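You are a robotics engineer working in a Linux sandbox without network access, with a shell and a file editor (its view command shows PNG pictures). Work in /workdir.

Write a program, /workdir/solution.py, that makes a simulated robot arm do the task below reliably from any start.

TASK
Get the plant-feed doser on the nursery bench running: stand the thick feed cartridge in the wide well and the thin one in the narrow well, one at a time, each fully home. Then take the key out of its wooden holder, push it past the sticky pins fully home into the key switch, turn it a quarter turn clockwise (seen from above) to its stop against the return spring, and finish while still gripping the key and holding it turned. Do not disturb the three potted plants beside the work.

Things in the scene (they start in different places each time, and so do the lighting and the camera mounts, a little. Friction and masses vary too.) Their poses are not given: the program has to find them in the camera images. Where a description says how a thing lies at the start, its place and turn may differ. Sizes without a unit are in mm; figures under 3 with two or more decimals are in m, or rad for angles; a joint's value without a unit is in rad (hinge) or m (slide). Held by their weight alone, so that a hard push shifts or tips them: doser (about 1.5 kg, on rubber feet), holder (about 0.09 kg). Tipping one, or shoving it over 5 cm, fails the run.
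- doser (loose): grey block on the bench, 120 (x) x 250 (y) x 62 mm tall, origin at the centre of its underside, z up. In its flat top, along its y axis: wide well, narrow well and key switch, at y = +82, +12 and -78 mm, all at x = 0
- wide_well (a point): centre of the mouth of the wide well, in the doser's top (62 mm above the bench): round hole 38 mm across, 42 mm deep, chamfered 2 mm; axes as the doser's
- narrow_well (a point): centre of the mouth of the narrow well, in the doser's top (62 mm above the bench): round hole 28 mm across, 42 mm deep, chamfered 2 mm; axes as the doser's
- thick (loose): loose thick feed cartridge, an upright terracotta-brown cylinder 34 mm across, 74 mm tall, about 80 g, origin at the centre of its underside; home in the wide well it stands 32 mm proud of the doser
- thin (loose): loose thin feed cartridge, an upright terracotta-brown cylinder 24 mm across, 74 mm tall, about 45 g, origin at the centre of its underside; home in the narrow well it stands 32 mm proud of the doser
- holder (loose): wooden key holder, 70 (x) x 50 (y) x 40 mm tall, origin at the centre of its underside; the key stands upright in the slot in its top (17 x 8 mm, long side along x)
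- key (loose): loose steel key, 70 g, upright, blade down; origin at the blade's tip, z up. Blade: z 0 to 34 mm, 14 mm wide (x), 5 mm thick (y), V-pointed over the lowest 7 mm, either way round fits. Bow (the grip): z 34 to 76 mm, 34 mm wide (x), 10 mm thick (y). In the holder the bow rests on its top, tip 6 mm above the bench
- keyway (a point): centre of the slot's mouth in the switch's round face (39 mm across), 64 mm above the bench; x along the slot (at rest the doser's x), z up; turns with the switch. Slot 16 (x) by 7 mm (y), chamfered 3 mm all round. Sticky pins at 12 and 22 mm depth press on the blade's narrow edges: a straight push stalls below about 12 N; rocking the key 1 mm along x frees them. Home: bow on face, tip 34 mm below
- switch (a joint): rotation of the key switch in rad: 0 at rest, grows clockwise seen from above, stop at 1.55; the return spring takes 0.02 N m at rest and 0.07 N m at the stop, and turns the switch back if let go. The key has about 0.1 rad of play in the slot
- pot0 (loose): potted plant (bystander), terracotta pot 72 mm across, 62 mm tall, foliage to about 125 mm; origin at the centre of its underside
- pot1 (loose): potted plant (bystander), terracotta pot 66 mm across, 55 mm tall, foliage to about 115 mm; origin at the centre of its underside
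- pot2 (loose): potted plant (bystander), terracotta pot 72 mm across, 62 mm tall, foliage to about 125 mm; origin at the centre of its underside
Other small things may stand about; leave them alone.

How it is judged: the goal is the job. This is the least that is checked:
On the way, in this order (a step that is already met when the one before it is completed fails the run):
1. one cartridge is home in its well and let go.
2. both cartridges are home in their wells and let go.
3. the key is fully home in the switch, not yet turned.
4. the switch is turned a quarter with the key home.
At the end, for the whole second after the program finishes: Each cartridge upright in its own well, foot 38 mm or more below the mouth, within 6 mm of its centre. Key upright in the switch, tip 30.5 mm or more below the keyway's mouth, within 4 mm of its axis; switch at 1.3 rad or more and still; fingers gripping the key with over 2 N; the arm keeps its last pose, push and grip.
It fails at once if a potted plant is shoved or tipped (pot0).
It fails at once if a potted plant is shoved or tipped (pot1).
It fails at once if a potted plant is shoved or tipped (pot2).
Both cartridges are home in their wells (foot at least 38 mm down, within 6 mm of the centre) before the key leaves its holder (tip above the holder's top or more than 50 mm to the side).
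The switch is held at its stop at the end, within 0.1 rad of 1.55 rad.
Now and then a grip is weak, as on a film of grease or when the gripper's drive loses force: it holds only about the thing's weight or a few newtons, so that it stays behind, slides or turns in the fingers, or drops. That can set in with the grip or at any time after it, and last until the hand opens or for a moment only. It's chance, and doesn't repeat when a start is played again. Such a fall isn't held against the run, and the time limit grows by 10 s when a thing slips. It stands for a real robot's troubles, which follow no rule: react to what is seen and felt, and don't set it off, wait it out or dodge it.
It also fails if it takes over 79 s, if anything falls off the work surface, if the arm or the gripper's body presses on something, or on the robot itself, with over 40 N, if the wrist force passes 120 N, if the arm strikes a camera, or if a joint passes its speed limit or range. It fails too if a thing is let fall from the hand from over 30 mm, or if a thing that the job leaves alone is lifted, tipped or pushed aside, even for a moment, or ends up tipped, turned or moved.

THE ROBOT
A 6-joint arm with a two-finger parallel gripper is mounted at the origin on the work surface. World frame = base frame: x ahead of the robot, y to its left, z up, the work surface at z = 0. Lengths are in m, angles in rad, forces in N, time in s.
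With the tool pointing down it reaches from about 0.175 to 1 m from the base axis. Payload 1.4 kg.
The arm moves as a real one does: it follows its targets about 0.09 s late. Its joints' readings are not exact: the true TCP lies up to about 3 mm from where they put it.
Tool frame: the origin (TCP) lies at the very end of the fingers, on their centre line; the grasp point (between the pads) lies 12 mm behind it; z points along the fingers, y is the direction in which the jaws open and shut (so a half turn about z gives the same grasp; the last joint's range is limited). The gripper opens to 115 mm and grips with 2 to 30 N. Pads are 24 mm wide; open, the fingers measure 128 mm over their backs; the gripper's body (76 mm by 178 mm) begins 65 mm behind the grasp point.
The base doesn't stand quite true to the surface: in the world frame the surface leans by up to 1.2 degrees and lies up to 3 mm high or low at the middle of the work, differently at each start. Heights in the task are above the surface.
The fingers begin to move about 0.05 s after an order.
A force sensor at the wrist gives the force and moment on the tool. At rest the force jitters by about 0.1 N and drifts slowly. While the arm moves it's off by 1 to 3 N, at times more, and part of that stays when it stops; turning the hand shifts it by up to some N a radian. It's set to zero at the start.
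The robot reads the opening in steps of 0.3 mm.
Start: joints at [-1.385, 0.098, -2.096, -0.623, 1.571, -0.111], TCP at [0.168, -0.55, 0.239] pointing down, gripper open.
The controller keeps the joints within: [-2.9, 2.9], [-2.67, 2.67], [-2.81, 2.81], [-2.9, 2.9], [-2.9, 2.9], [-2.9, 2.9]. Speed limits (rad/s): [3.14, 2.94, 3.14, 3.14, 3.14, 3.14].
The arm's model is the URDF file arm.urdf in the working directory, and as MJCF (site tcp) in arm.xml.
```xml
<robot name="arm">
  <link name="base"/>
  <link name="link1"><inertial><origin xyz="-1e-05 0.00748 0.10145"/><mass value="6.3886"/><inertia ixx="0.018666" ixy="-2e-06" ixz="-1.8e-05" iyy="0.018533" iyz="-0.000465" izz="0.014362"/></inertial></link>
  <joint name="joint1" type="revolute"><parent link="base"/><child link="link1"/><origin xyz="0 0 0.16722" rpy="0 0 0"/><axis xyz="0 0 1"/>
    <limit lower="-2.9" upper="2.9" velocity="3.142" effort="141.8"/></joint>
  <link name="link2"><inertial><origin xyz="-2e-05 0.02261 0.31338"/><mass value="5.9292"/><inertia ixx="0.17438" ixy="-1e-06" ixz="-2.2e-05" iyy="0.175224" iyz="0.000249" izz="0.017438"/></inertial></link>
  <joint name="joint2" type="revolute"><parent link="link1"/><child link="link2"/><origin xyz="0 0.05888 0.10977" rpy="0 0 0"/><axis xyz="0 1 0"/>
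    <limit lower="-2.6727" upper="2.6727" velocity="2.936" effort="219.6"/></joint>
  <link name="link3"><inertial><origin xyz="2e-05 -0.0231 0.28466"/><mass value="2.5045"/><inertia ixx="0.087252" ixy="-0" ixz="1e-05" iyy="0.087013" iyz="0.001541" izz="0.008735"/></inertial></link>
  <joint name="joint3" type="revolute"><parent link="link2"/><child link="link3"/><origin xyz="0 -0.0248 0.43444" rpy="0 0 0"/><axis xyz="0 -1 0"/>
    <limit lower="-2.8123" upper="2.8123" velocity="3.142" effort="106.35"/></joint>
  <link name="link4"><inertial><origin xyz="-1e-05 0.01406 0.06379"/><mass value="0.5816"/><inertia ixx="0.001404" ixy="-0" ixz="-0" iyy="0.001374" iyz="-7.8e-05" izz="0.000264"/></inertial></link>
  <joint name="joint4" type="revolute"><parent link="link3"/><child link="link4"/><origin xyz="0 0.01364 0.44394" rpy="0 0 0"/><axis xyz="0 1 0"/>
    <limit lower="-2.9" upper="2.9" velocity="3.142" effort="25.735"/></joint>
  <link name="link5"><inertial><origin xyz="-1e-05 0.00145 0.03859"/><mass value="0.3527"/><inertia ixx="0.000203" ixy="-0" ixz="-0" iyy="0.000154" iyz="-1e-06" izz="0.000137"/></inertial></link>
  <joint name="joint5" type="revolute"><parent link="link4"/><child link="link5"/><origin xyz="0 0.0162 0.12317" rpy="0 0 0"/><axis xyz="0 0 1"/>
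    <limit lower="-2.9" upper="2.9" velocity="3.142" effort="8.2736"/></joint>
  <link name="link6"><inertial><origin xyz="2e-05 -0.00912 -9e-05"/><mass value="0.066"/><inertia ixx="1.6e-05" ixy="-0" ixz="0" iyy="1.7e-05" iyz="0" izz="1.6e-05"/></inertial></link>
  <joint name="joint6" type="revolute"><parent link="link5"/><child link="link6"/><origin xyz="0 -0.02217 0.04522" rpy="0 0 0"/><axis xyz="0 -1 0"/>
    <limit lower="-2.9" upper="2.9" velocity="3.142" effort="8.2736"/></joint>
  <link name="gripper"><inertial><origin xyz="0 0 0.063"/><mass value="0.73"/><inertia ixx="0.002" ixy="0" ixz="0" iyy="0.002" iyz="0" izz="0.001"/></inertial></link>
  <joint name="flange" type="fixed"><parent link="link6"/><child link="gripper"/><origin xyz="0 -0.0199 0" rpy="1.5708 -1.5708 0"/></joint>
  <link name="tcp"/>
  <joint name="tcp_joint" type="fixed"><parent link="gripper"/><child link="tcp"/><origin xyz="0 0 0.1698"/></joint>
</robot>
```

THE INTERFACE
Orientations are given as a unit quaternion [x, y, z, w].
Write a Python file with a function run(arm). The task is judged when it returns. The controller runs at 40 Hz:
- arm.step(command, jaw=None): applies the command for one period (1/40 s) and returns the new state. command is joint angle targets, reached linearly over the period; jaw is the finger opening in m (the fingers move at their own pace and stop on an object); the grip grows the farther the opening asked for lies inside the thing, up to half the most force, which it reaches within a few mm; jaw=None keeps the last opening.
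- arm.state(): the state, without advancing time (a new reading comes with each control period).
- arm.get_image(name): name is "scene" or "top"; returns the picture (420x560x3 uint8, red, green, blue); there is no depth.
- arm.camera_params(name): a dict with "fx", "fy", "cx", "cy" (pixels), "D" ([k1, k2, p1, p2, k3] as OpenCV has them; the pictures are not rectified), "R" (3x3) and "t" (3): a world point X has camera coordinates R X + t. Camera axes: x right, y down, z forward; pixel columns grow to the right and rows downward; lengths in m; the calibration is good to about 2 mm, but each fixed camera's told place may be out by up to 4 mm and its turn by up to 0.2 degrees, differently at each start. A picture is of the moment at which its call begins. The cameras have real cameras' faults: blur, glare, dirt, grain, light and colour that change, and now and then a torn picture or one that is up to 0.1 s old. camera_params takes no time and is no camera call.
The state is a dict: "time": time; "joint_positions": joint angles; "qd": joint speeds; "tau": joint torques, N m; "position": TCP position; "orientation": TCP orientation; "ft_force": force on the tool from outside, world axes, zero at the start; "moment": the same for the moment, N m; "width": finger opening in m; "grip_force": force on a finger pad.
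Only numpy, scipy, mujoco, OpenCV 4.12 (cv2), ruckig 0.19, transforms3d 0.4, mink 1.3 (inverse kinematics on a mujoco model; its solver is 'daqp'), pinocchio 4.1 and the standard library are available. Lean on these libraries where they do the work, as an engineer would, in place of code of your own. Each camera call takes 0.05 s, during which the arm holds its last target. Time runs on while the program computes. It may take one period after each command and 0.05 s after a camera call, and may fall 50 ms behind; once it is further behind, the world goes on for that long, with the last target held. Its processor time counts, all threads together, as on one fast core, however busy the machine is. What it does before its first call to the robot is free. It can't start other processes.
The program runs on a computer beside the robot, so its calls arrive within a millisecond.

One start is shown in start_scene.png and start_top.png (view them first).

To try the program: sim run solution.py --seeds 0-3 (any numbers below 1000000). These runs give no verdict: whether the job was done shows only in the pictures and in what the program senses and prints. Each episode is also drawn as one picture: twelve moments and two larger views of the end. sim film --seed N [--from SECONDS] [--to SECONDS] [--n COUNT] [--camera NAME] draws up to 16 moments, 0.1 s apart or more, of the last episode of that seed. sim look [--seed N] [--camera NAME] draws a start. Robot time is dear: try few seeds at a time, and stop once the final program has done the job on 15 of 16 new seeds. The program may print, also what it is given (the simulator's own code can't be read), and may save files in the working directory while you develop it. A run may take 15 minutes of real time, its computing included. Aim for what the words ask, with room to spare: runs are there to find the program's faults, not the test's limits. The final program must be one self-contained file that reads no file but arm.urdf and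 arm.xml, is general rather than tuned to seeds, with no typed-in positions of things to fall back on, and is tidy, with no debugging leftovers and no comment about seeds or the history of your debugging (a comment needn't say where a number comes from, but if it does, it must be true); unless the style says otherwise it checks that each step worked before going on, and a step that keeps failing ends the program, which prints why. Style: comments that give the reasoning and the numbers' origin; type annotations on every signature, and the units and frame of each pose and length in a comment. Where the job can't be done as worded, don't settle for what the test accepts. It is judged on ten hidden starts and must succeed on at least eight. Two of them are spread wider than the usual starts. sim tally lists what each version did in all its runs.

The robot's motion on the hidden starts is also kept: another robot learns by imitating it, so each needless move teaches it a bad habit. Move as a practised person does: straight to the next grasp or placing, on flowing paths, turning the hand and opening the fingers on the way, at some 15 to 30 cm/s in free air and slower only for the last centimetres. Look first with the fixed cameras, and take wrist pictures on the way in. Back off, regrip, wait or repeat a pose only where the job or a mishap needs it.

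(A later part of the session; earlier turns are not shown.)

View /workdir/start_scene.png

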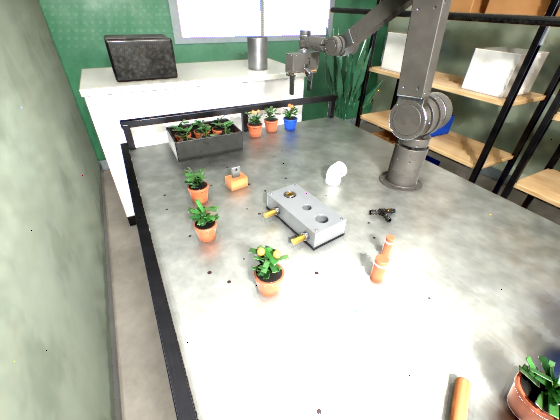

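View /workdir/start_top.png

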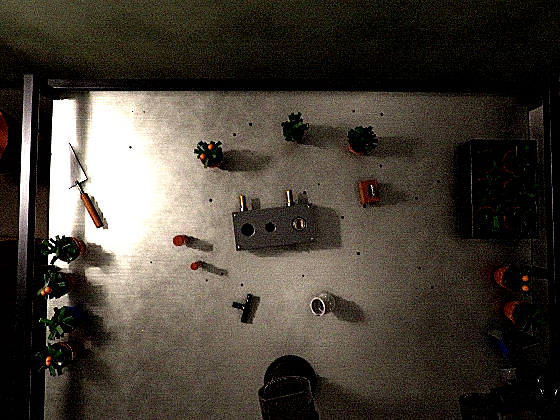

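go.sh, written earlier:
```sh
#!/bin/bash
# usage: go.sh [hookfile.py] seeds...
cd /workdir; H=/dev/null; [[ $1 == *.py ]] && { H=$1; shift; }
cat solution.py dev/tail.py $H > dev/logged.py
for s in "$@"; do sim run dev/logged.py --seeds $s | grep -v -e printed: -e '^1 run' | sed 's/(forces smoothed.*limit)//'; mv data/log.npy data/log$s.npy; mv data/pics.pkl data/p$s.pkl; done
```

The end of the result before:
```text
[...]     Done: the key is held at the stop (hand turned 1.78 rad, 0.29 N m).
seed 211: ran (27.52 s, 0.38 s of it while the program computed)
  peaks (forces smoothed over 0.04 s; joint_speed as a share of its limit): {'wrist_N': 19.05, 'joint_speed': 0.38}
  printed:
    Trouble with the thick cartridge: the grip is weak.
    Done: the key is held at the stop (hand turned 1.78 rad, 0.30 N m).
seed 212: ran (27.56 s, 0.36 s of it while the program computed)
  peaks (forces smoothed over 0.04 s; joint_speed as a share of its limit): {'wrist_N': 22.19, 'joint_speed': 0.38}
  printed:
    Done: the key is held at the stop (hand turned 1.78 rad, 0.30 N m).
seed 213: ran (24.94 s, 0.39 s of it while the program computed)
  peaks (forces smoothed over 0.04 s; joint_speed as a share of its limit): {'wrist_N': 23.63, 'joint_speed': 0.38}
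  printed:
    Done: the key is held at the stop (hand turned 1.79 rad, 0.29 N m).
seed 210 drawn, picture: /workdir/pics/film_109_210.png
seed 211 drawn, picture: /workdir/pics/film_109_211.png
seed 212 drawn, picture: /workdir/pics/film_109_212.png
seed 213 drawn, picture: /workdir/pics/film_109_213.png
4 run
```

```bash
cd /workdir && cat > dev/ends.py <<'EOF'
import sys,glob,cv2,numpy as np,os
rows=[]
for s in sys.argv[1:]:
    im=cv2.imread(max(glob.glob(f'/workdir/pics/film_*_{s}.png'),key=os.path.getmtime))
    first=cv2.resize(im[60:200,70:260],(475,350),interpolation=cv2.INTER_CUBIC)
    end=cv2.resize(im[675+120:675+400,600+140:600+520],(475,350),interpolation=cv2.INTER_CUBIC)
    top=cv2.resize(im[675+110:675+320,170:470],(500,350),interpolation=cv2.INTER_CUBIC)
    r=np.hstack([first,end,top]); cv2.putText(r,s,(5,25),0,.8,(0,255,255),2); rows.append(r)
cv2.imwrite('/tmp/ends.png',np.vstack(rows))
EOF
python dev/ends.py 210 211 212 213
```

View /tmp/ends.png

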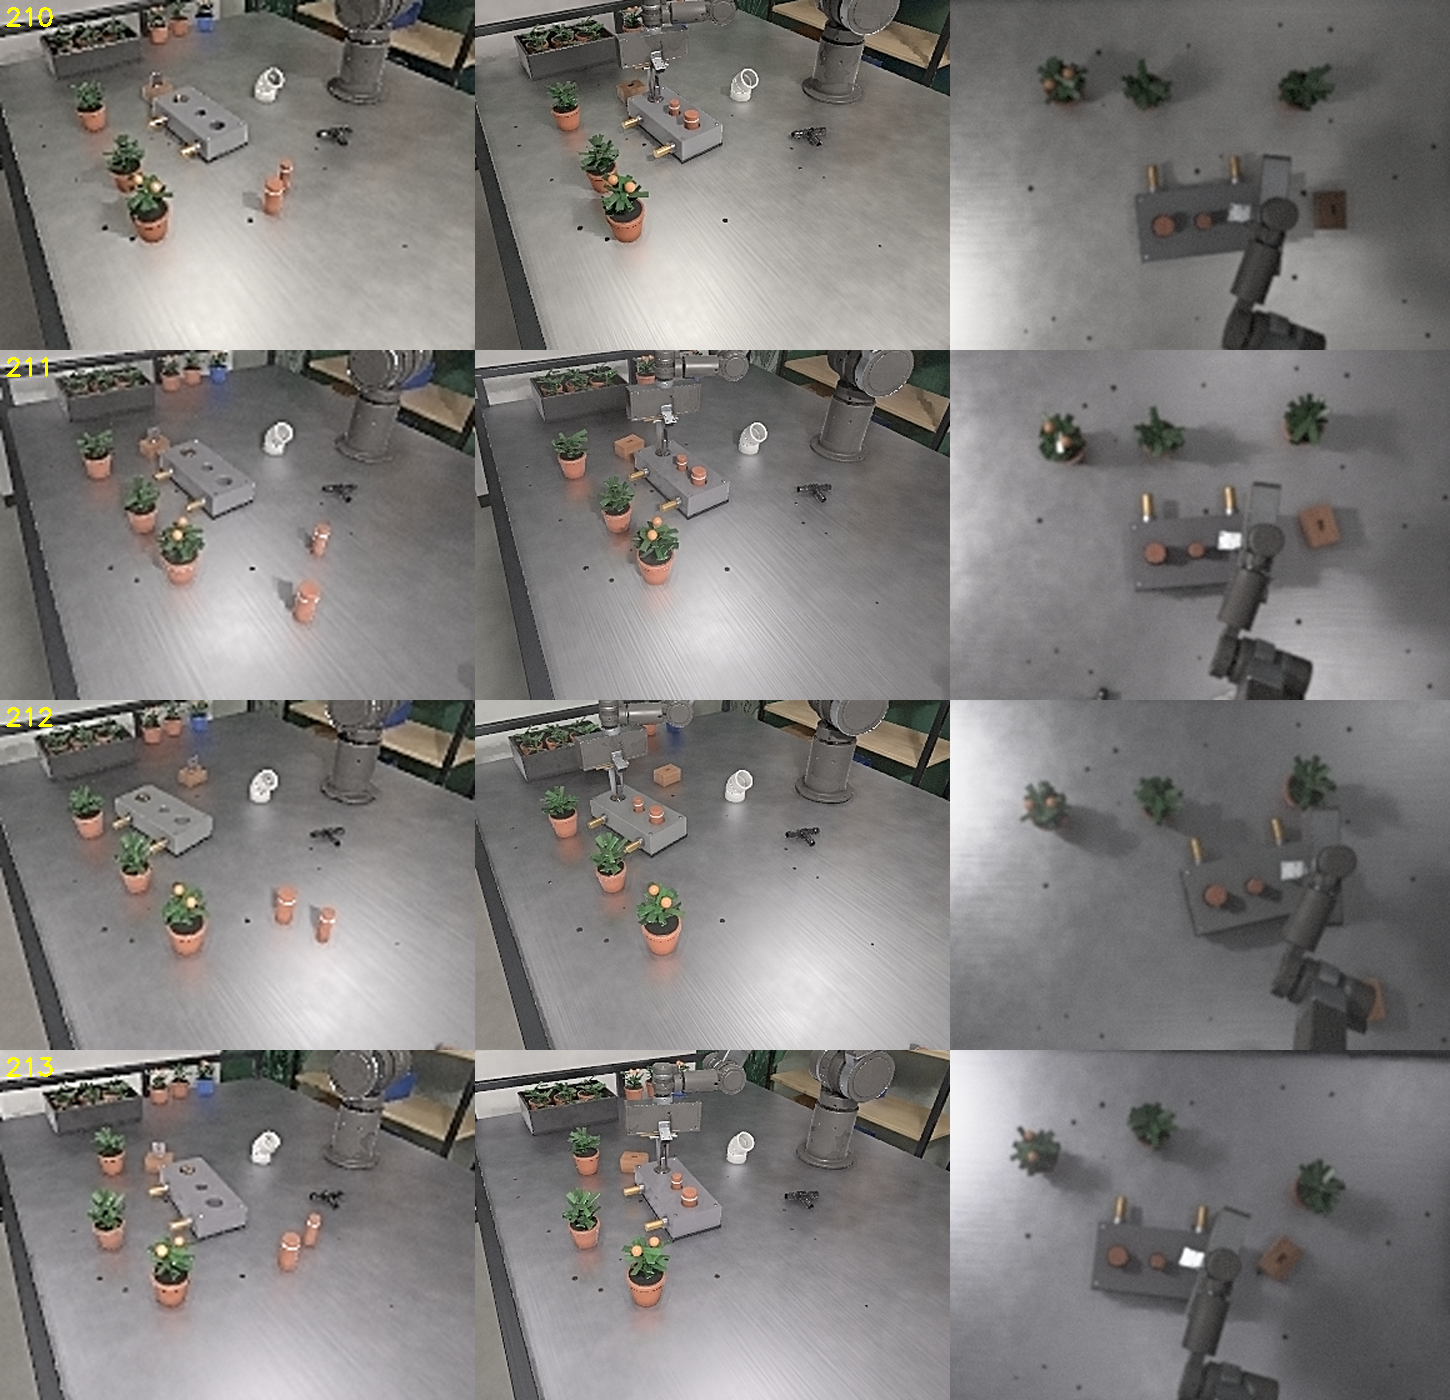

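```bash
cd /workdir && cat > dev/hookE.py <<'EOF'
def _stop(self,*a): 
    raise Failure('probe ends')
Hand.press=_stop
EOF
dev/go.sh dev/hookE.py 211; python - <<'EOF'
import numpy as np
for s in (211,203,104,105,103):
    L=np.load(f'/workdir/data/log{s}.npy'); j=L[:,-1]
    for k in np.nonzero((j[1:]==0)&(j[:-1]>0))[0]:
        m=k+np.argmax(L[k:,-2]>2); up=m+np.argmax(L[m:,3]>L[m,3]+1e-4)
        print(s,'w %.0f'%(L[up,-3]*1e3),'pad from contact',np.round(L[m:m+4,-2],1),'at lift',np.round(L[up:up+10,-2].min(),1))
EOF
```

```text
seed 211: stopped at 8.18 s: the program stopped with an error, or used up its computing time (8.18 s, 0.33 s of it while the program computed)
  peaks : {'wrist_N': 1.77, 'joint_speed': 0.23}
    Traceback (most recent call last):
      File "/workdir/dev/logged.py", line 1339, in run
        try: _run(_A(arm))
             ~~~~^^^^^^^^^
      File "/workdir/dev/logged.py", line 1312, in run
        job.persist("thick", job.try_cartridge)
        ~~~~~~~~~~~^^^^^^^^^^^^^^^^^^^^^^^^^^^^
      File "/workdir/dev/logged.py", line 1141, in persist
        if attempt(name, look_first):
           ~~~~~~~^^^^^^^^^^^^^^^^^^
      File "/workdir/dev/logged.py", line 1013, in try_cartridge
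        if self.things[name] != self.home(name) and not self.seat_cartridge(name, self.take_cartridge(name)):
                                                        ~~~~~~~~~~~~~~~~~~~^^^^^^^^^^^^^^^^^^^^^^^^^^^^^^^^^
      File "/workdir/dev/logged.py", line 982, in seat_cartridge
        met = hand.press(mouth - WELL_DEPTH - 0.006, speed, lambda z: 6.0, patience=0.5)
    TypeError: _stop() got an unexpected keyword argument 'patience'
seed 211 drawn, picture: /workdir/pics/film_110_211.png
211 w 34 pad from contact [15.3 15.  15.  15. ] at lift 15.0
203 w 34 pad from contact [15.3 15.  15.  15. ] at lift 15.0
203 w 24 pad from contact [15.2 14.9 14.9 14.9] at lift 14.9
203 w 10 pad from contact [15.1 15.  15.  15. ] at lift 15.0
104 w 34 pad from contact [15.3 15.  15.  15. ] at lift 15.0
104 w 24 pad from contact [15.4 15.  15.  15. ] at lift 15.0
104 w 52 pad from contact [3.7 7.7 8.6 8.2] at lift 0.0
104 w 24 pad from contact [15.7 15.  15.  15. ] at lift 15.0
104 w 24 pad from contact [15.3 14.8 14.8 14.8] at lift 14.8
104 w 24 pad from contact [15.4 15.  15.  15. ] at lift 15.0
104 w 10 pad from contact [14.6 15.  15.  15. ] at lift 15.0
105 w 34 pad from contact [15.3 15.  15.  15. ] at lift 15.0
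105 w 24 pad from contact [15.5 15.  15.  15. ] at lift 15.0
105 w 10 pad from contact [14.7 15.  15.  15. ] at lift 15.0
105 w 4 pad from contact [9.  2.8 0.8 0.5] at lift 0.0
105 w 10 pad from contact [14. 15. 15. 15.] at lift 14.0
103 w 34 pad from contact [15.4 15.  15.  15. ] at lift 15.0
103 w 24 pad from contact [15.6 15.  15.  15. ] at lift 15.0
103 w 10 pad from contact [15.4 14.9 15.  15. ] at lift 15.0
103 w 10 pad from contact [14.8 15.  15.  15. ] at lift 14.8
```

```bash
cd /workdir && sim run solution.py --seeds 214-217 | sed 's/(forces smoothed.*limit)//' && python dev/ends.py 214 215 216 217
```

View /tmp/ends.png

```text
seed 214: ran (26.11 s, 0.38 s of it while the program computed)
  peaks : {'wrist_N': 21.97, 'joint_speed': 0.38}
  printed:
    Done: the key is held at the stop (hand turned 1.78 rad, 0.30 N m).
seed 215: ran (26.28 s, 0.38 s of it while the program computed)
  peaks : {'wrist_N': 16.23, 'joint_speed': 0.38}
  printed:
    Done: the key is held at the stop (hand turned 1.78 rad, 0.29 N m).
seed 216: ran (27.1 s, 0.4 s of it while the program computed)
  peaks : {'wrist_N': 16.16, 'joint_speed': 0.38}
  printed:
    Done: the key is held at the stop (hand turned 1.78 rad, 0.28 N m).
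seed 217: ran (25.47 s, 0.38 s of it while the program computed)
  peaks : {'wrist_N': 19.88, 'joint_speed': 0.37}
  printed:
    Done: the key is held at the stop (hand turned 1.78 rad, 0.29 N m).
seed 214 drawn, picture: /workdir/pics/film_114_214.png
seed 215 drawn, picture: /workdir/pics/film_114_215.png
seed 216 drawn, picture: /workdir/pics/film_114_216.png
seed 217 drawn, picture: /workdir/pics/film_114_217.png
4 run
```

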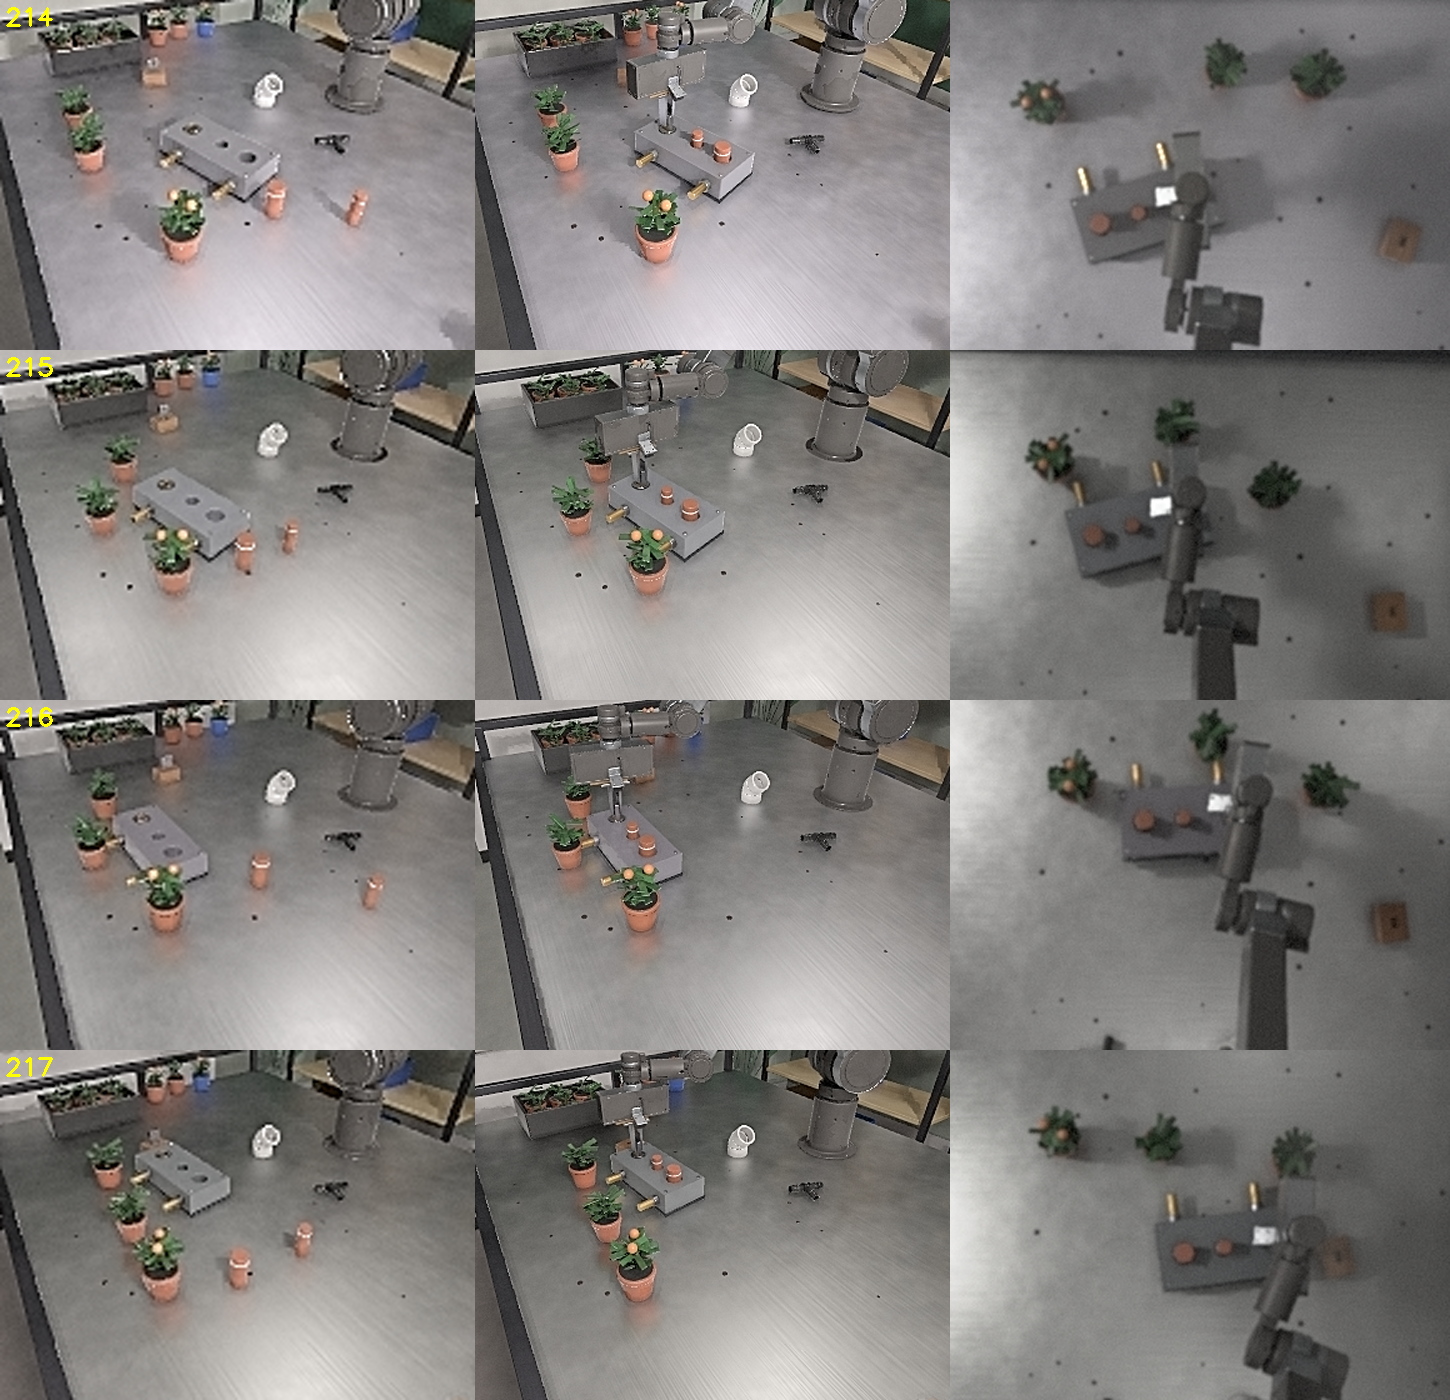

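```bash
cd /workdir && sim run solution.py --seeds 218-221 | sed 's/(forces smoothed.*limit)//' && python dev/ends.py 218 219 220 221
```

View /tmp/ends.png

```text
seed 218: ran (26.22 s, 0.38 s of it while the program computed)
  peaks : {'wrist_N': 16.37, 'joint_speed': 0.38}
  printed:
    Done: the key is held at the stop (hand turned 1.78 rad, 0.29 N m).
seed 219: ran (27.87 s, 0.35 s of it while the program computed)
  peaks : {'wrist_N': 18.98, 'joint_speed': 0.38}
  printed:
    Done: the key is held at the stop (hand turned 1.78 rad, 0.29 N m).
seed 220: ran (25.23 s, 0.41 s of it while the program computed)
  peaks : {'wrist_N': 21.23, 'joint_speed': 0.38}
  printed:
    Done: the key is held at the stop (hand turned 1.78 rad, 0.29 N m).
seed 221: ran (27.64 s, 0.37 s of it while the program computed)
  peaks : {'wrist_N': 20.52, 'joint_speed': 0.38}
  printed:
    Done: the key is held at the stop (hand turned 1.77 rad, 0.27 N m).
seed 218 drawn, picture: /workdir/pics/film_118_218.png
seed 219 drawn, picture: /workdir/pics/film_118_219.png
seed 220 drawn, picture: /workdir/pics/film_118_220.png
seed 221 drawn, picture: /workdir/pics/film_118_221.png
4 run
```

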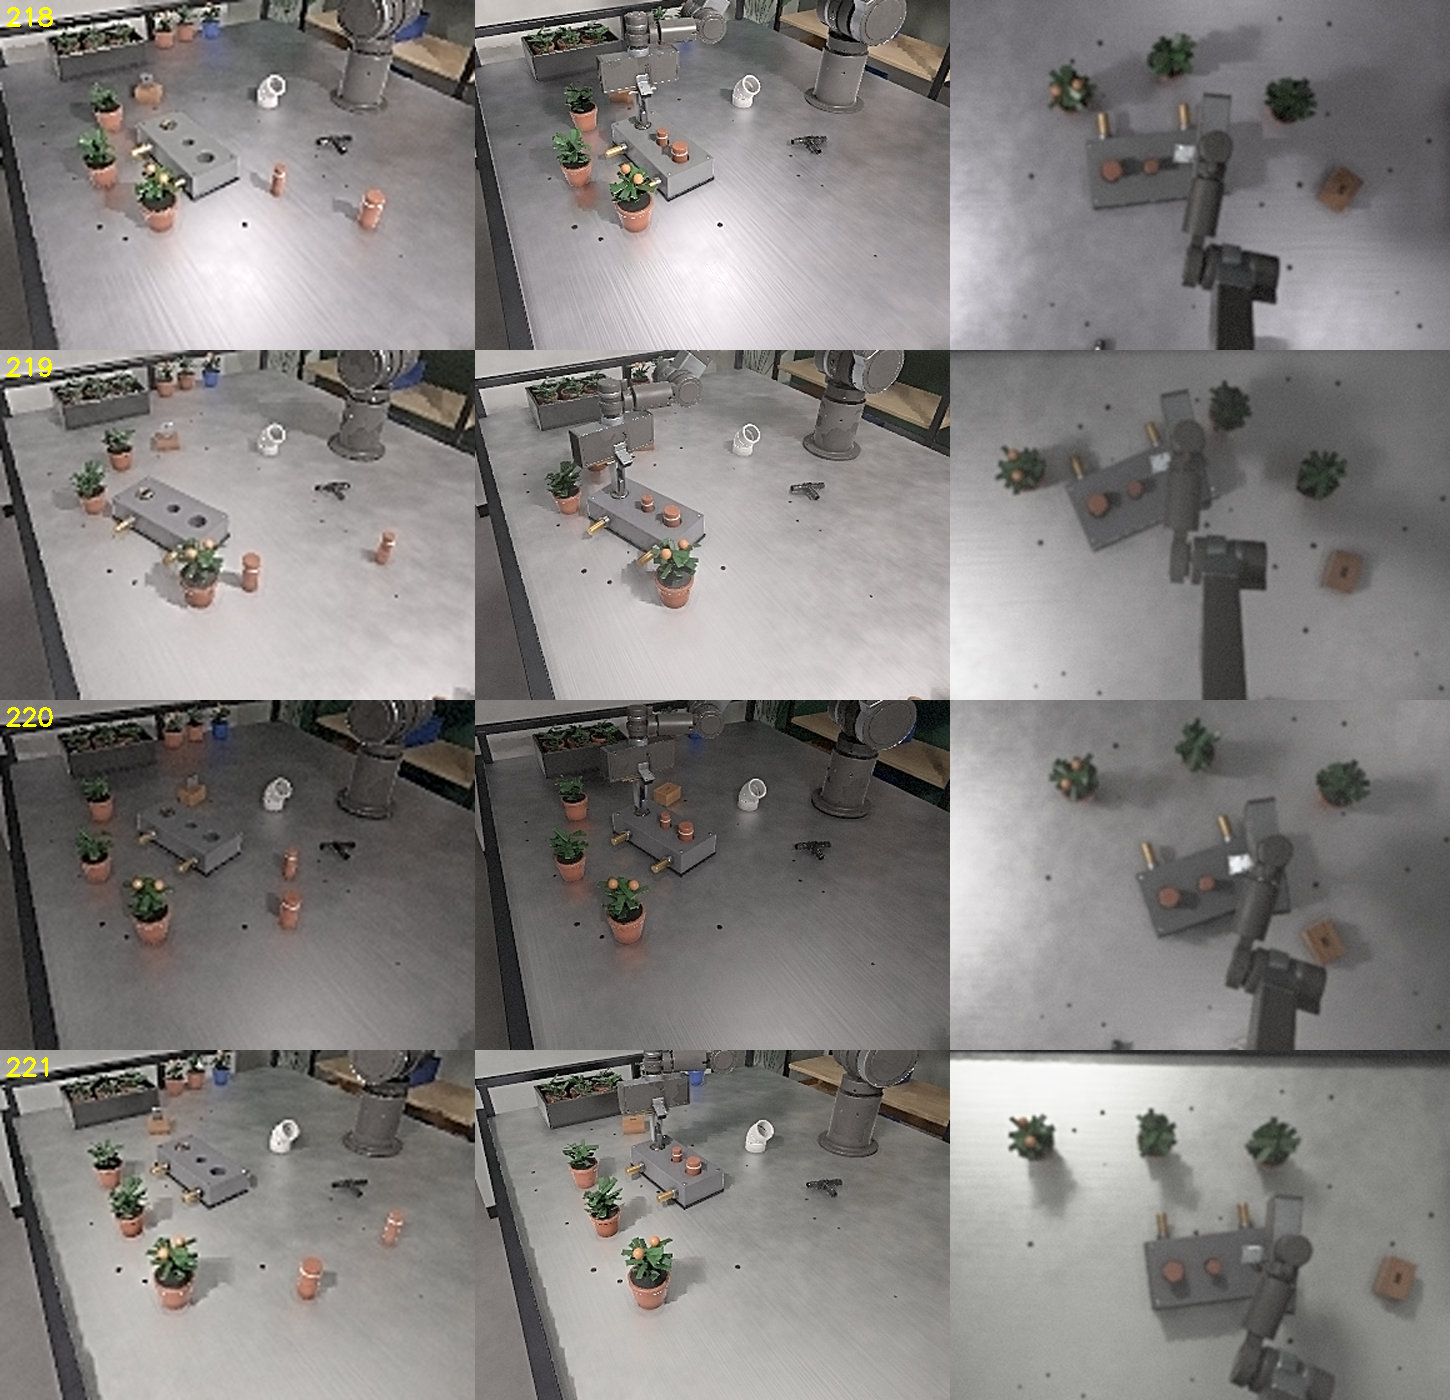

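```bash
cd /workdir && sim run solution.py --seeds 222-225 | sed 's/(forces smoothed.*limit)//' && python dev/ends.py 222 223 224 225
```

View /tmp/ends.png

```text
seed 222: ran (26.88 s, 0.41 s of it while the program computed)
  peaks : {'wrist_N': 20.2, 'joint_speed': 0.38}
  printed:
    Done: the key is held at the stop (hand turned 1.79 rad, 0.30 N m).
seed 223: ran (25.48 s, 0.36 s of it while the program computed)
  peaks : {'wrist_N': 22.75, 'joint_speed': 0.38}
  printed:
    Done: the key is held at the stop (hand turned 1.79 rad, 0.30 N m).
seed 224: ran (27.82 s, 0.38 s of it while the program computed)
  peaks : {'wrist_N': 20.14, 'joint_speed': 0.43}
  printed:
    Done: the key is held at the stop (hand turned 1.78 rad, 0.28 N m).
seed 225: ran (75.57 s, 1.97 s of it while the program computed)
  peaks : {'wrist_N': 31.65, 'joint_speed': 0.76}
  printed:
    Trouble with the thin cartridge: the grip is weak.
    Trouble with the key: the fingers closed to 6 mm, not 10 mm.
    Trouble with the key: the hand bumped into something.
    Trouble with the key: the fingers closed to 27 mm, not 34 mm.
    Trouble with the key: the fingers closed to 29 mm, not 34 mm.
    Trouble with the key: the fingers closed to 29 mm, not 34 mm.
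    Trouble with the key: the fingers closed to 29 mm, not 34 mm.
    Trouble with the key: the fingers closed to 29 mm, not 34 mm.
    Trouble with the key: the fingers closed to 29 mm, not 34 mm.
    Stopped: the key is not in place after 8 tries.
seed 222 drawn, picture: /workdir/pics/film_122_222.png
seed 223 drawn, picture: /workdir/pics/film_122_223.png
seed 224 drawn, picture: /workdir/pics/film_122_224.png
seed 225 drawn, picture: /workdir/pics/film_122_225.png
4 run
```

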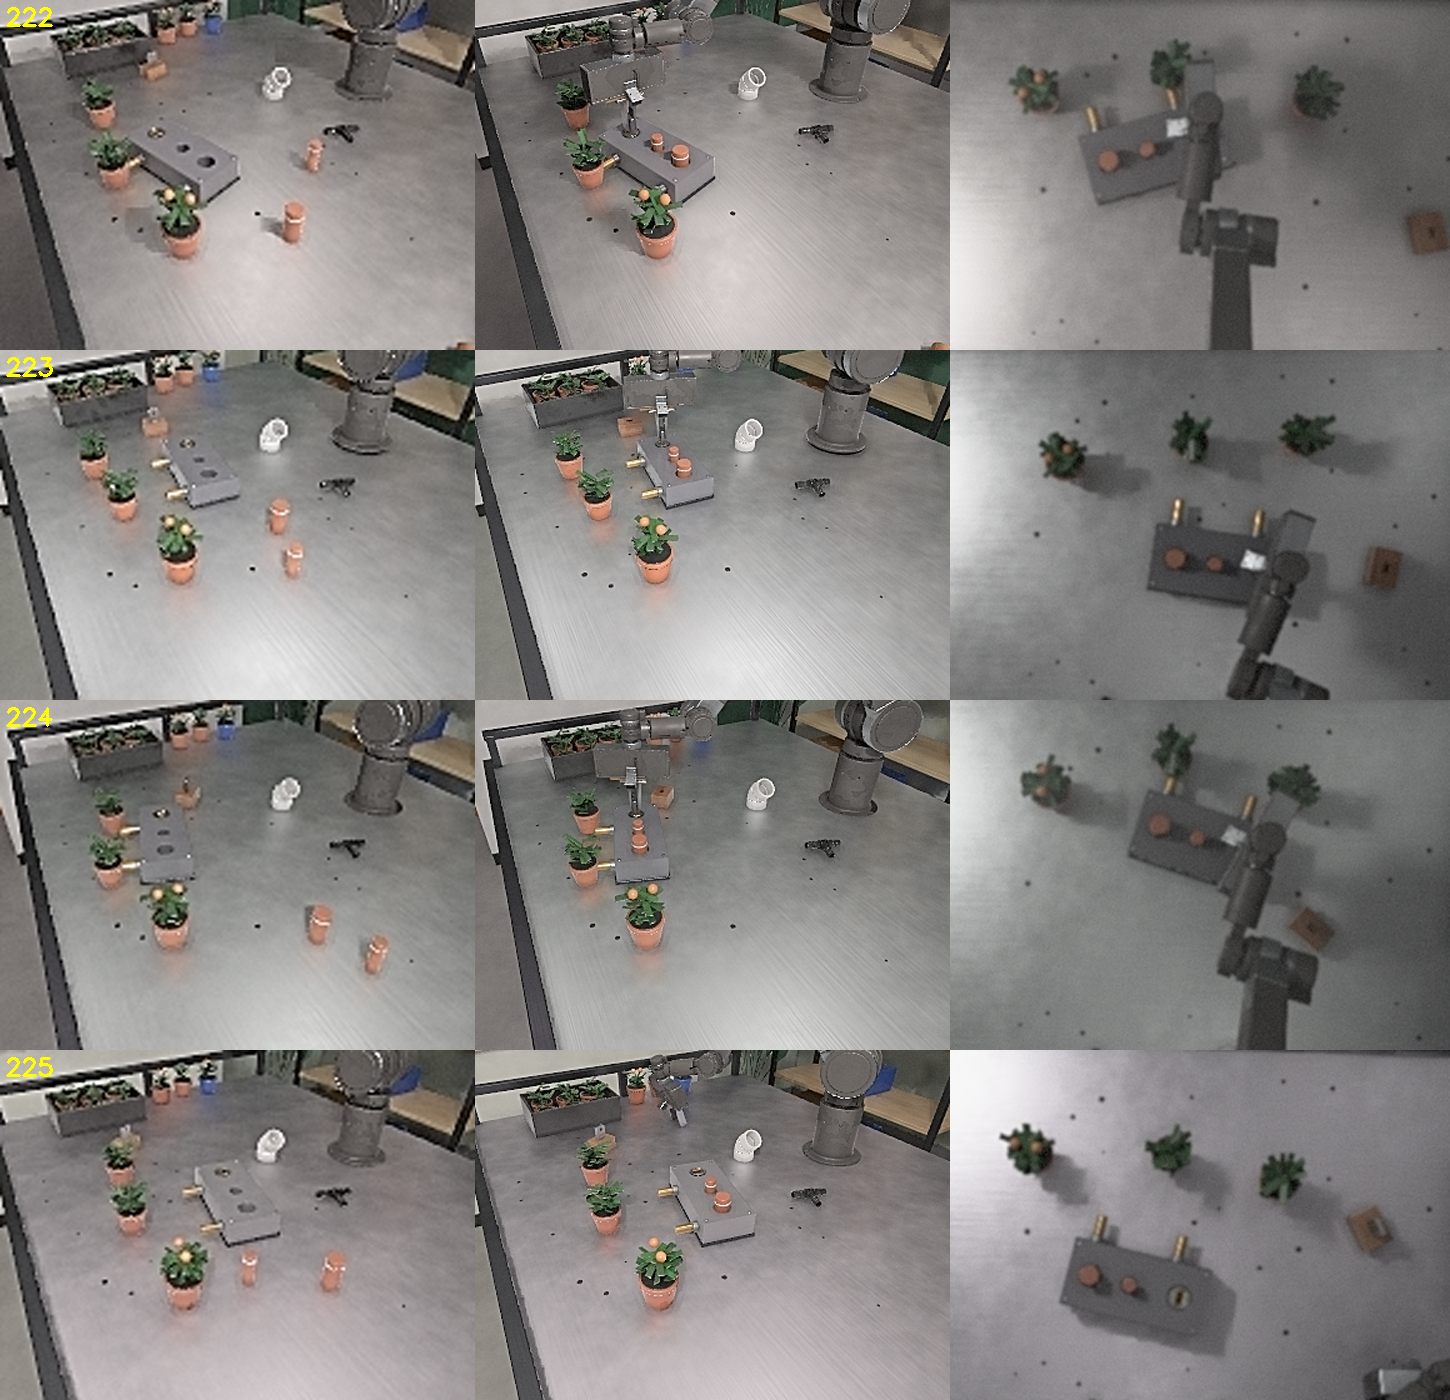

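```bash
cd /workdir && sim film --seed 225 --from 16 --to 34 --n 16 --camera scene; sim look --seed 225 --camera top; sim look --seed 225 --camera scene; sim tally | tail -15; md5sum solution.py
```

View /workdir/pics/film_122_225.png

```text
picture: /workdir/pics/part_3_225.png
picture: /workdir/pics/look_3.png
picture: /workdir/pics/look_4.png
versions 1-13: 92 runs
version 14, dev/logged.py: 1 runs, on seeds 101; peak wrist force 25 N, highest fall 0 mm, largest shift of a thing to be left alone 1 mm
version 15, dev/logged.py: 1 runs, on seeds 102; peak wrist force 21 N, highest fall 0 mm, largest shift of a thing to be left alone 1 mm
version 16, dev/logged.py: 1 runs, on seeds 103; peak wrist force 21 N, highest fall 0 mm, largest shift of a thing to be left alone 4 mm
version 17, dev/logged.py: 1 runs, on seeds 104; peak wrist force 14 N, highest fall 25 mm, largest shift of a thing to be left alone 0 mm
version 18, dev/logged.py: 1 runs, on seeds 105; peak wrist force 13 N, highest fall 14 mm, largest shift of a thing to be left alone 0 mm
version 19, dev/logged.py: 1 runs, on seeds 104; peak wrist force 22 N, highest fall 25 mm, largest shift of a thing to be left alone 2 mm
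version 20, dev/logged.py: 1 runs, on seeds 105; peak wrist force 28 N, highest fall 14 mm, largest shift of a thing to be left alone 0 mm
version 21, dev/logged.py: 1 runs, on seeds 106; peak wrist force 19 N, highest fall 0 mm, largest shift of a thing to be left alone 0 mm
version 22, solution.py: 4 runs, on seeds 200-203; peak wrist force 24 N, highest fall 0 mm, largest shift of a thing to be left alone 6 mm
version 23, dev/logged.py: 1 runs, on seeds 203; peak wrist force 18 N, highest fall 0 mm, largest shift of a thing to be left alone 4 mm
version 24, solution.py as it stands: 16 runs, on seeds 210-225; peak wrist force 32 N, highest fall 0 mm, largest shift of a thing to be left alone 8 mm
version 25, dev/logged.py: 1 runs, on seeds 211; peak wrist force 2 N, highest fall 0 mm, largest shift of a thing to be left alone 0 mm
2018d1c0a2790932f2ad66ff952aa9de  solution.py
```

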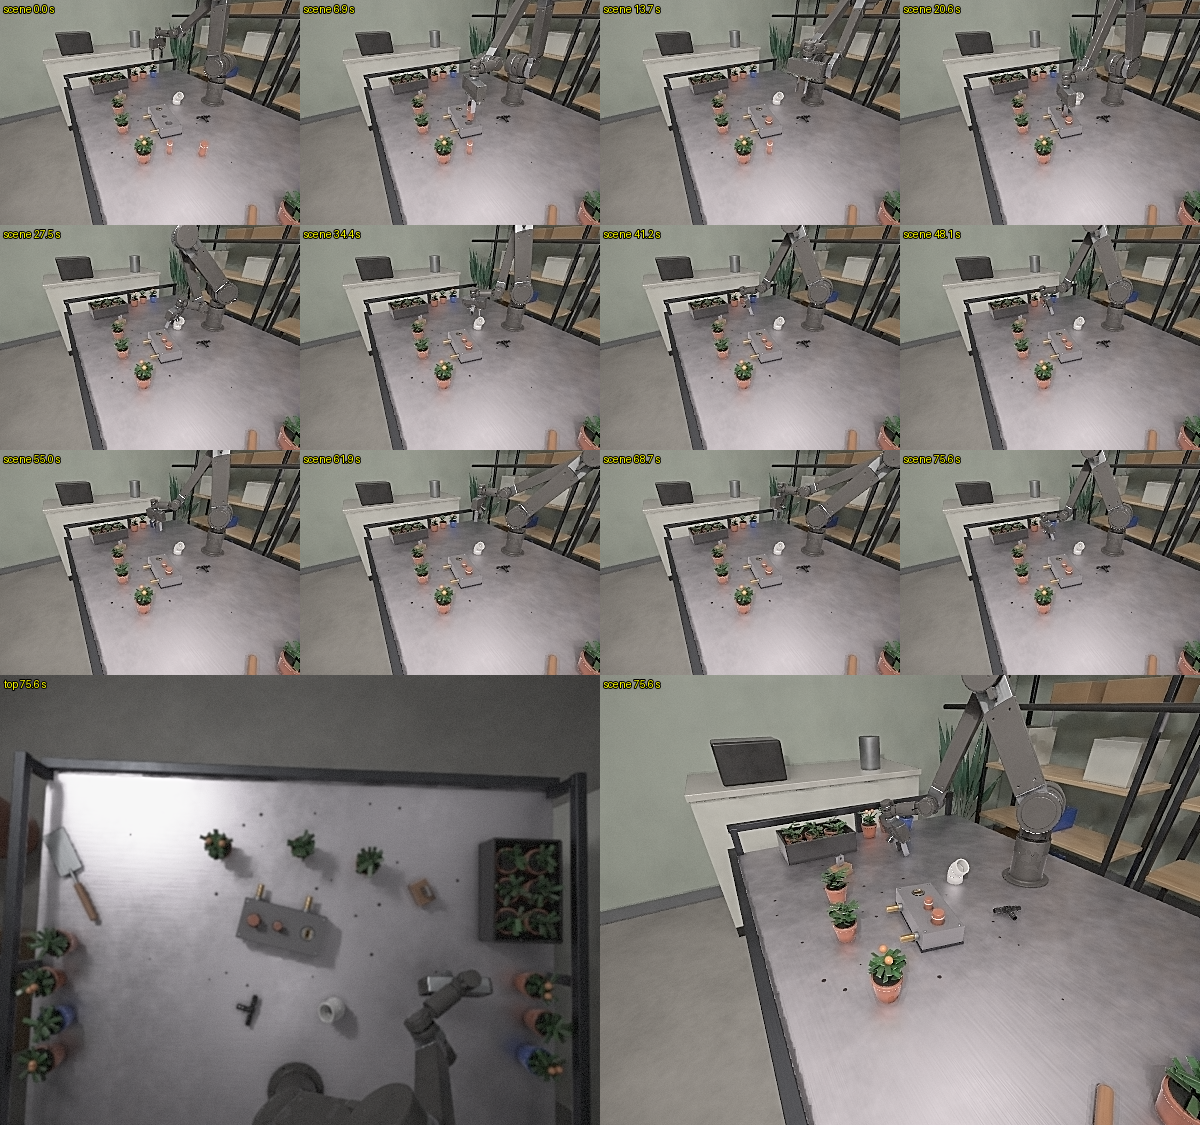

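View /workdir/pics/part_3_225.png

```bash
cd /workdir && sim tally --help 2>&1 | head; sim film --seed 203 --from 0 --to 27.8 --n 2 --camera top; sim film --seed 103 --from 0 --to 34.9 --n 2 --camera top; python -c "
import cv2,glob,os
for f in sorted(glob.glob('pics/part_*'),key=os.path.getmtime)[-2:]: print(f,cv2.imread(f).shape)"
```

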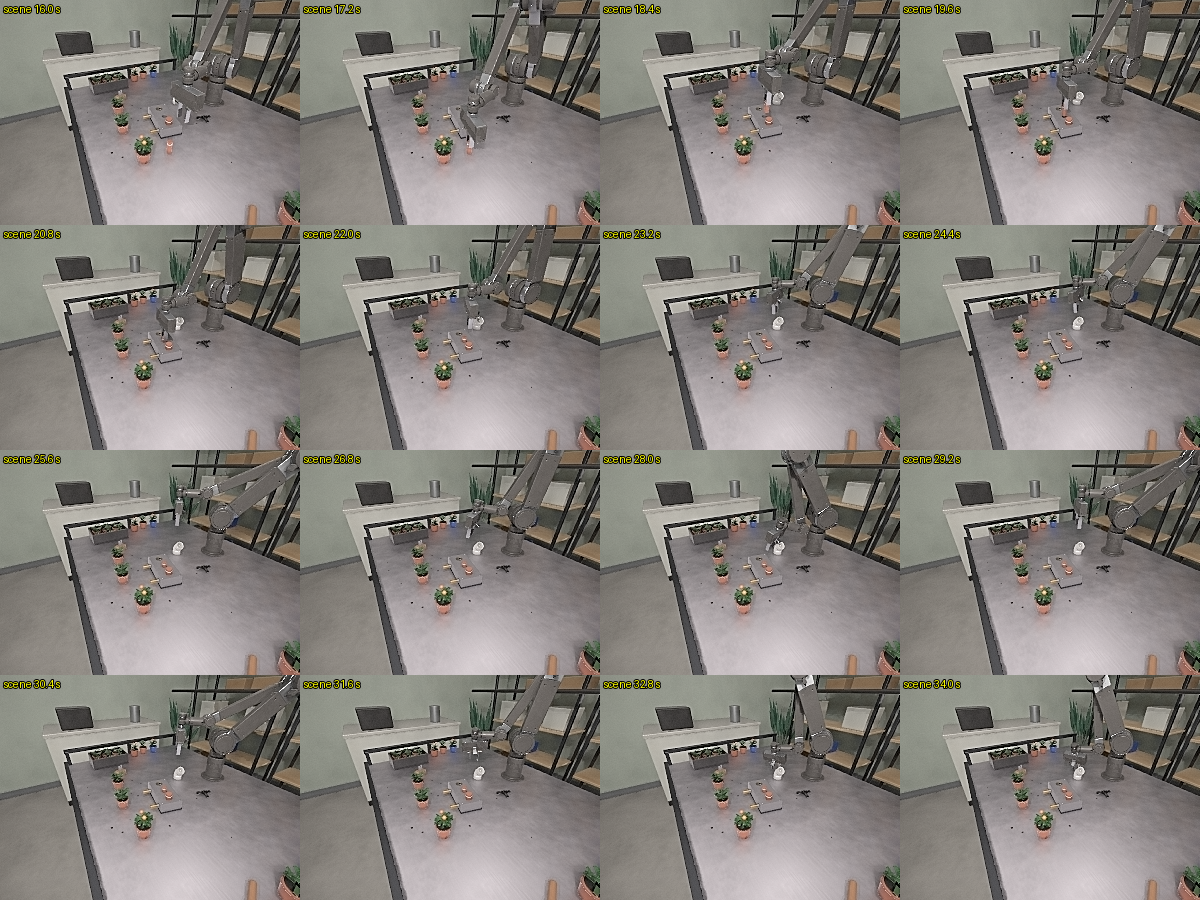

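```text
usage: sim tally [-h] [program]

positional arguments:
  program

options:
  -h, --help  show this help message and exit
picture: /workdir/pics/part_4_203.png
picture: /workdir/pics/part_5_103.png
pics/part_4_203.png (450, 1200, 3)
pics/part_5_103.png (450, 1200, 3)
```

```bash
cd /workdir && python - <<'EOF'
import subprocess,cv2,numpy as np
T={103:34.9,203:27.8,200:25.9,201:24.7,202:29.2,225:75.5,210:26.1,211:None,212:27.5,213:24.9,214:26.1,215:26.2,216:27.0,217:25.4,218:26.2,219:27.8,220:25.2,221:27.6,222:26.8,223:25.4,224:27.8}
tiles=[]
for s,t in T.items():
    if t is None: continue
    o=subprocess.run(f'sim film --seed {s} --from 0 --to {t} --n 2 --camera top',shell=True,capture_output=True,text=True).stdout
    im=cv2.imread(o.split()[-1]); cv2.imwrite(f'/tmp/pair{s}.png',im)
    a,b=[cv2.GaussianBlur(x.astype(np.float32),(0,0),.7) for x in (im[:,:600],im[:,600:])]
    d=np.log(b+10)-np.log(a+10); d=d.mean(2); d-=np.median(d)
    v=np.clip(128+d*350,0,255).astype(np.uint8)[110:370,150:510]; v=cv2.cvtColor(v,cv2.COLOR_GRAY2BGR); cv2.putText(v,str(s),(5,20),0,.7,(0,0,255),2); tiles.append(v)
cv2.imwrite('/tmp/d.png',np.vstack([np.hstack(tiles[i:i+4]) for i in range(0,20,4)]))
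EOF
```

View /tmp/d.png

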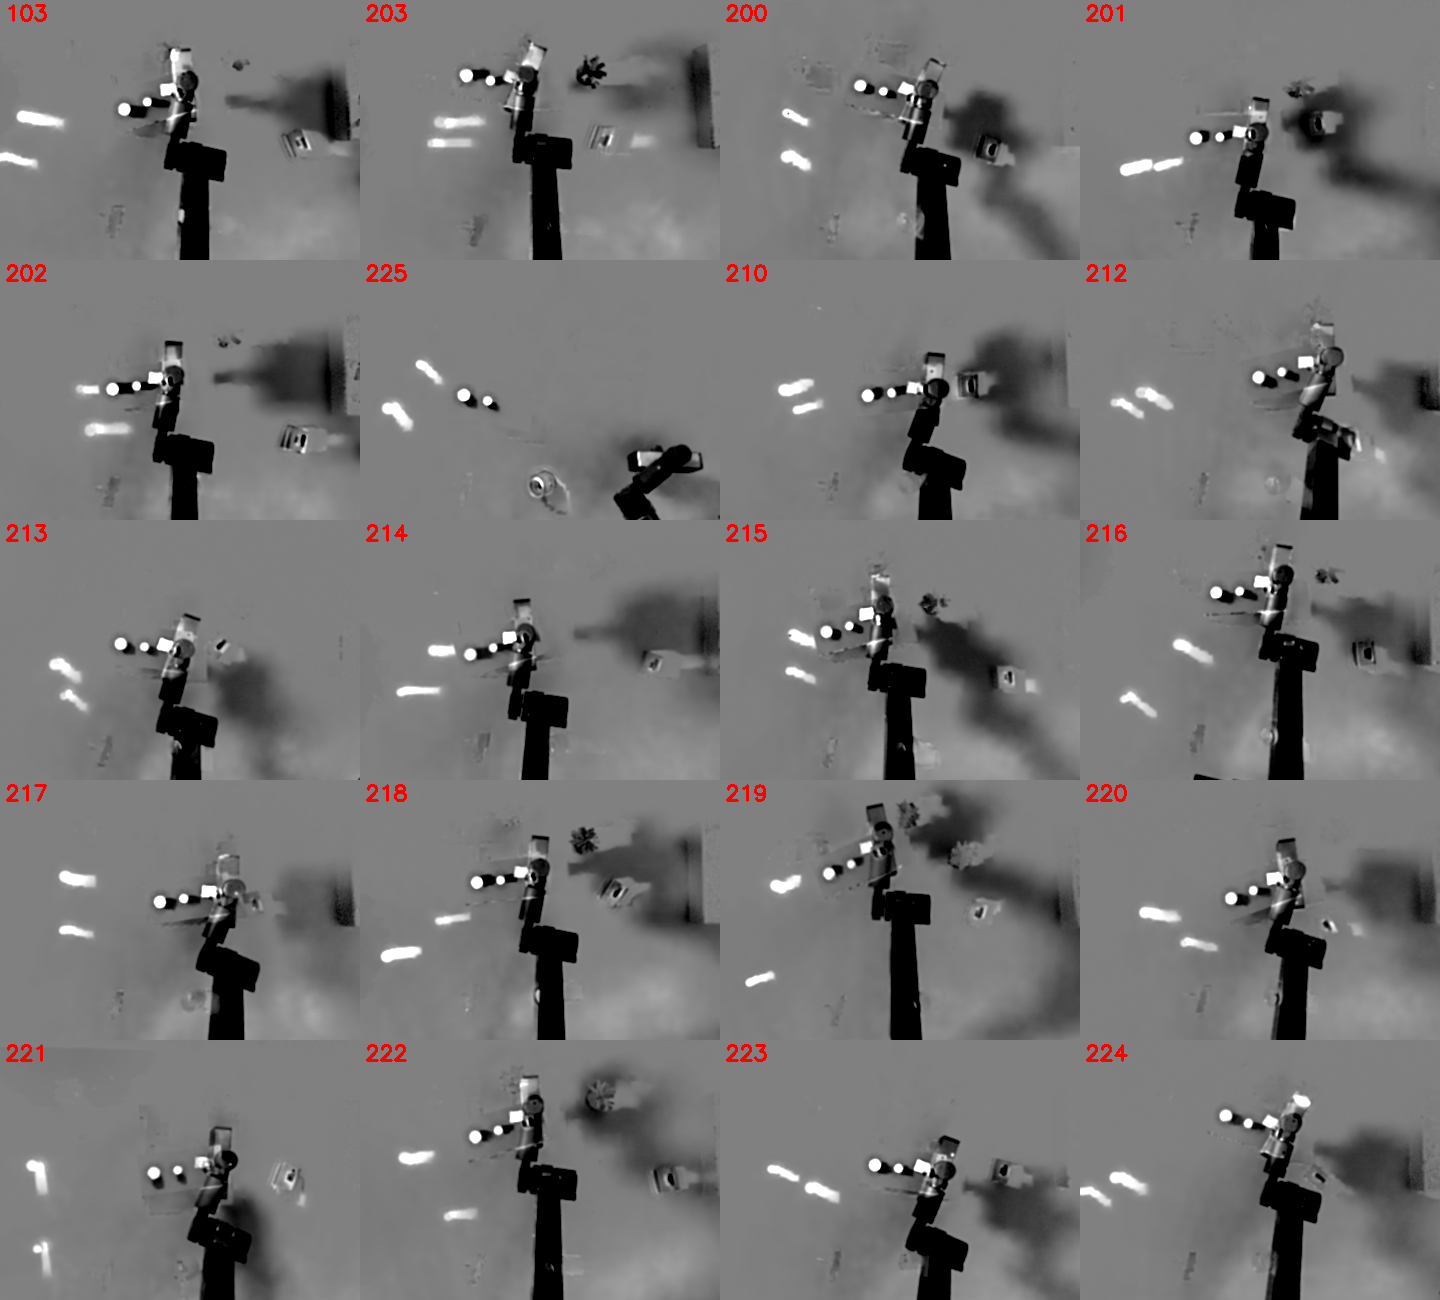

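```bash
cd /workdir && python -c "
import cv2,numpy as np
a,b=cv2.imread('pics/look_3.png'),cv2.imread('pics/look_4.png')
cv2.imwrite('/tmp/l.png',np.hstack([cv2.resize(a[100:420,150:520],(832,720),interpolation=cv2.INTER_CUBIC),cv2.resize(b[90:310,160:400],(785,720),interpolation=cv2.INTER_CUBIC)]))"; md5sum solution.py; grep -n "print(" solution.py; grep -n -E "open\(|np\.save|pickle|seed" solution.py
```

View /tmp/l.png

```text
2018d1c0a2790932f2ad66ff952aa9de  solution.py
990:            print(f"The {name} cartridge caught the rim: shifting it.")
1054:                print("The key is held up at the mouth: shifting it.")
1078:        print("The key was not felt to go home: gripping again.")
1105:            print(f"Done: the key is held at the stop (hand turned {turned:.2f} rad, {torque:.2f} N m).")
1107:        print(f"The key is not held firmly at the stop ({turned:.2f} rad, {torque:.2f} N m): gripping again.")
1144:                print(f"Trouble with the {title}: {mishap}.")
1316:        print(f"Stopped: {reason}.")
```

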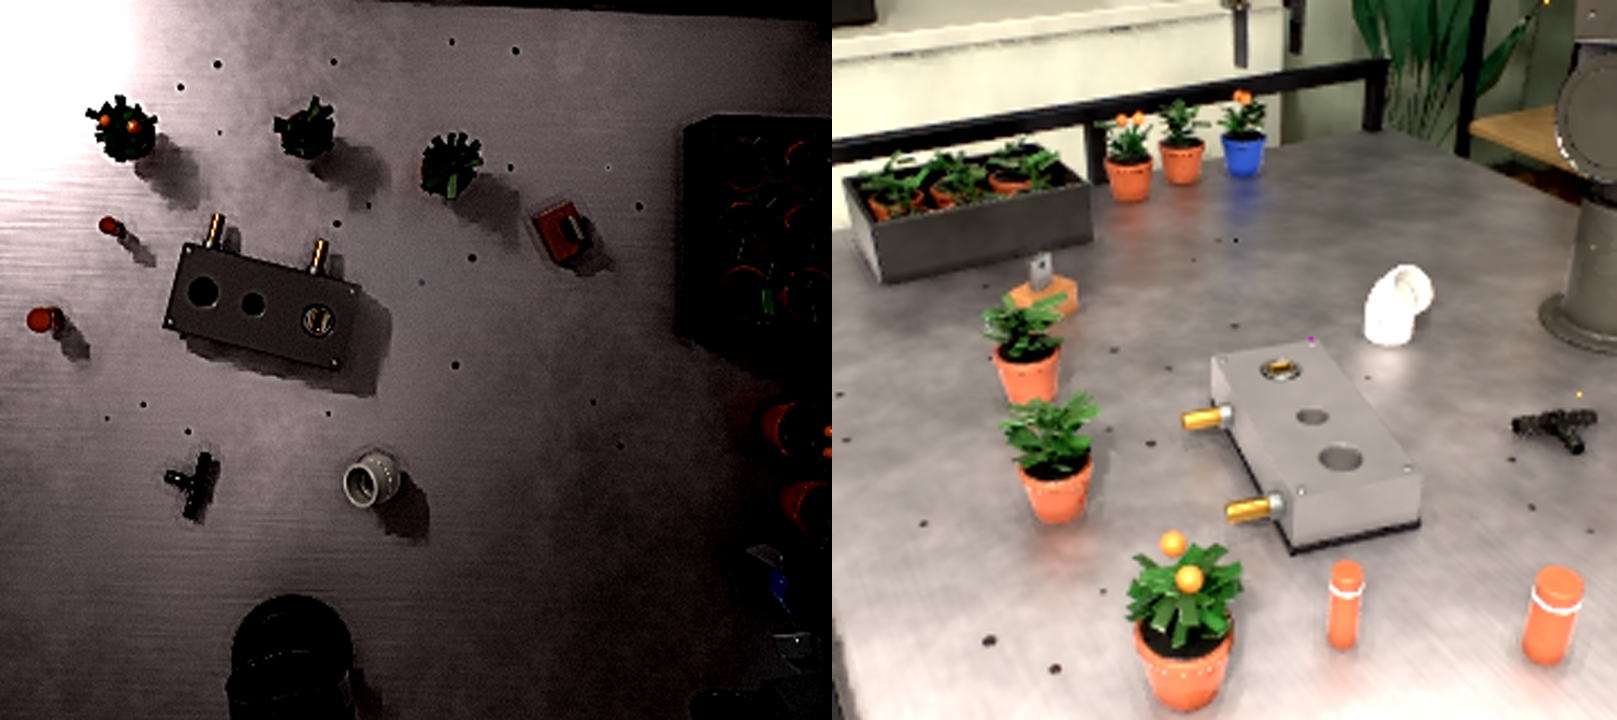

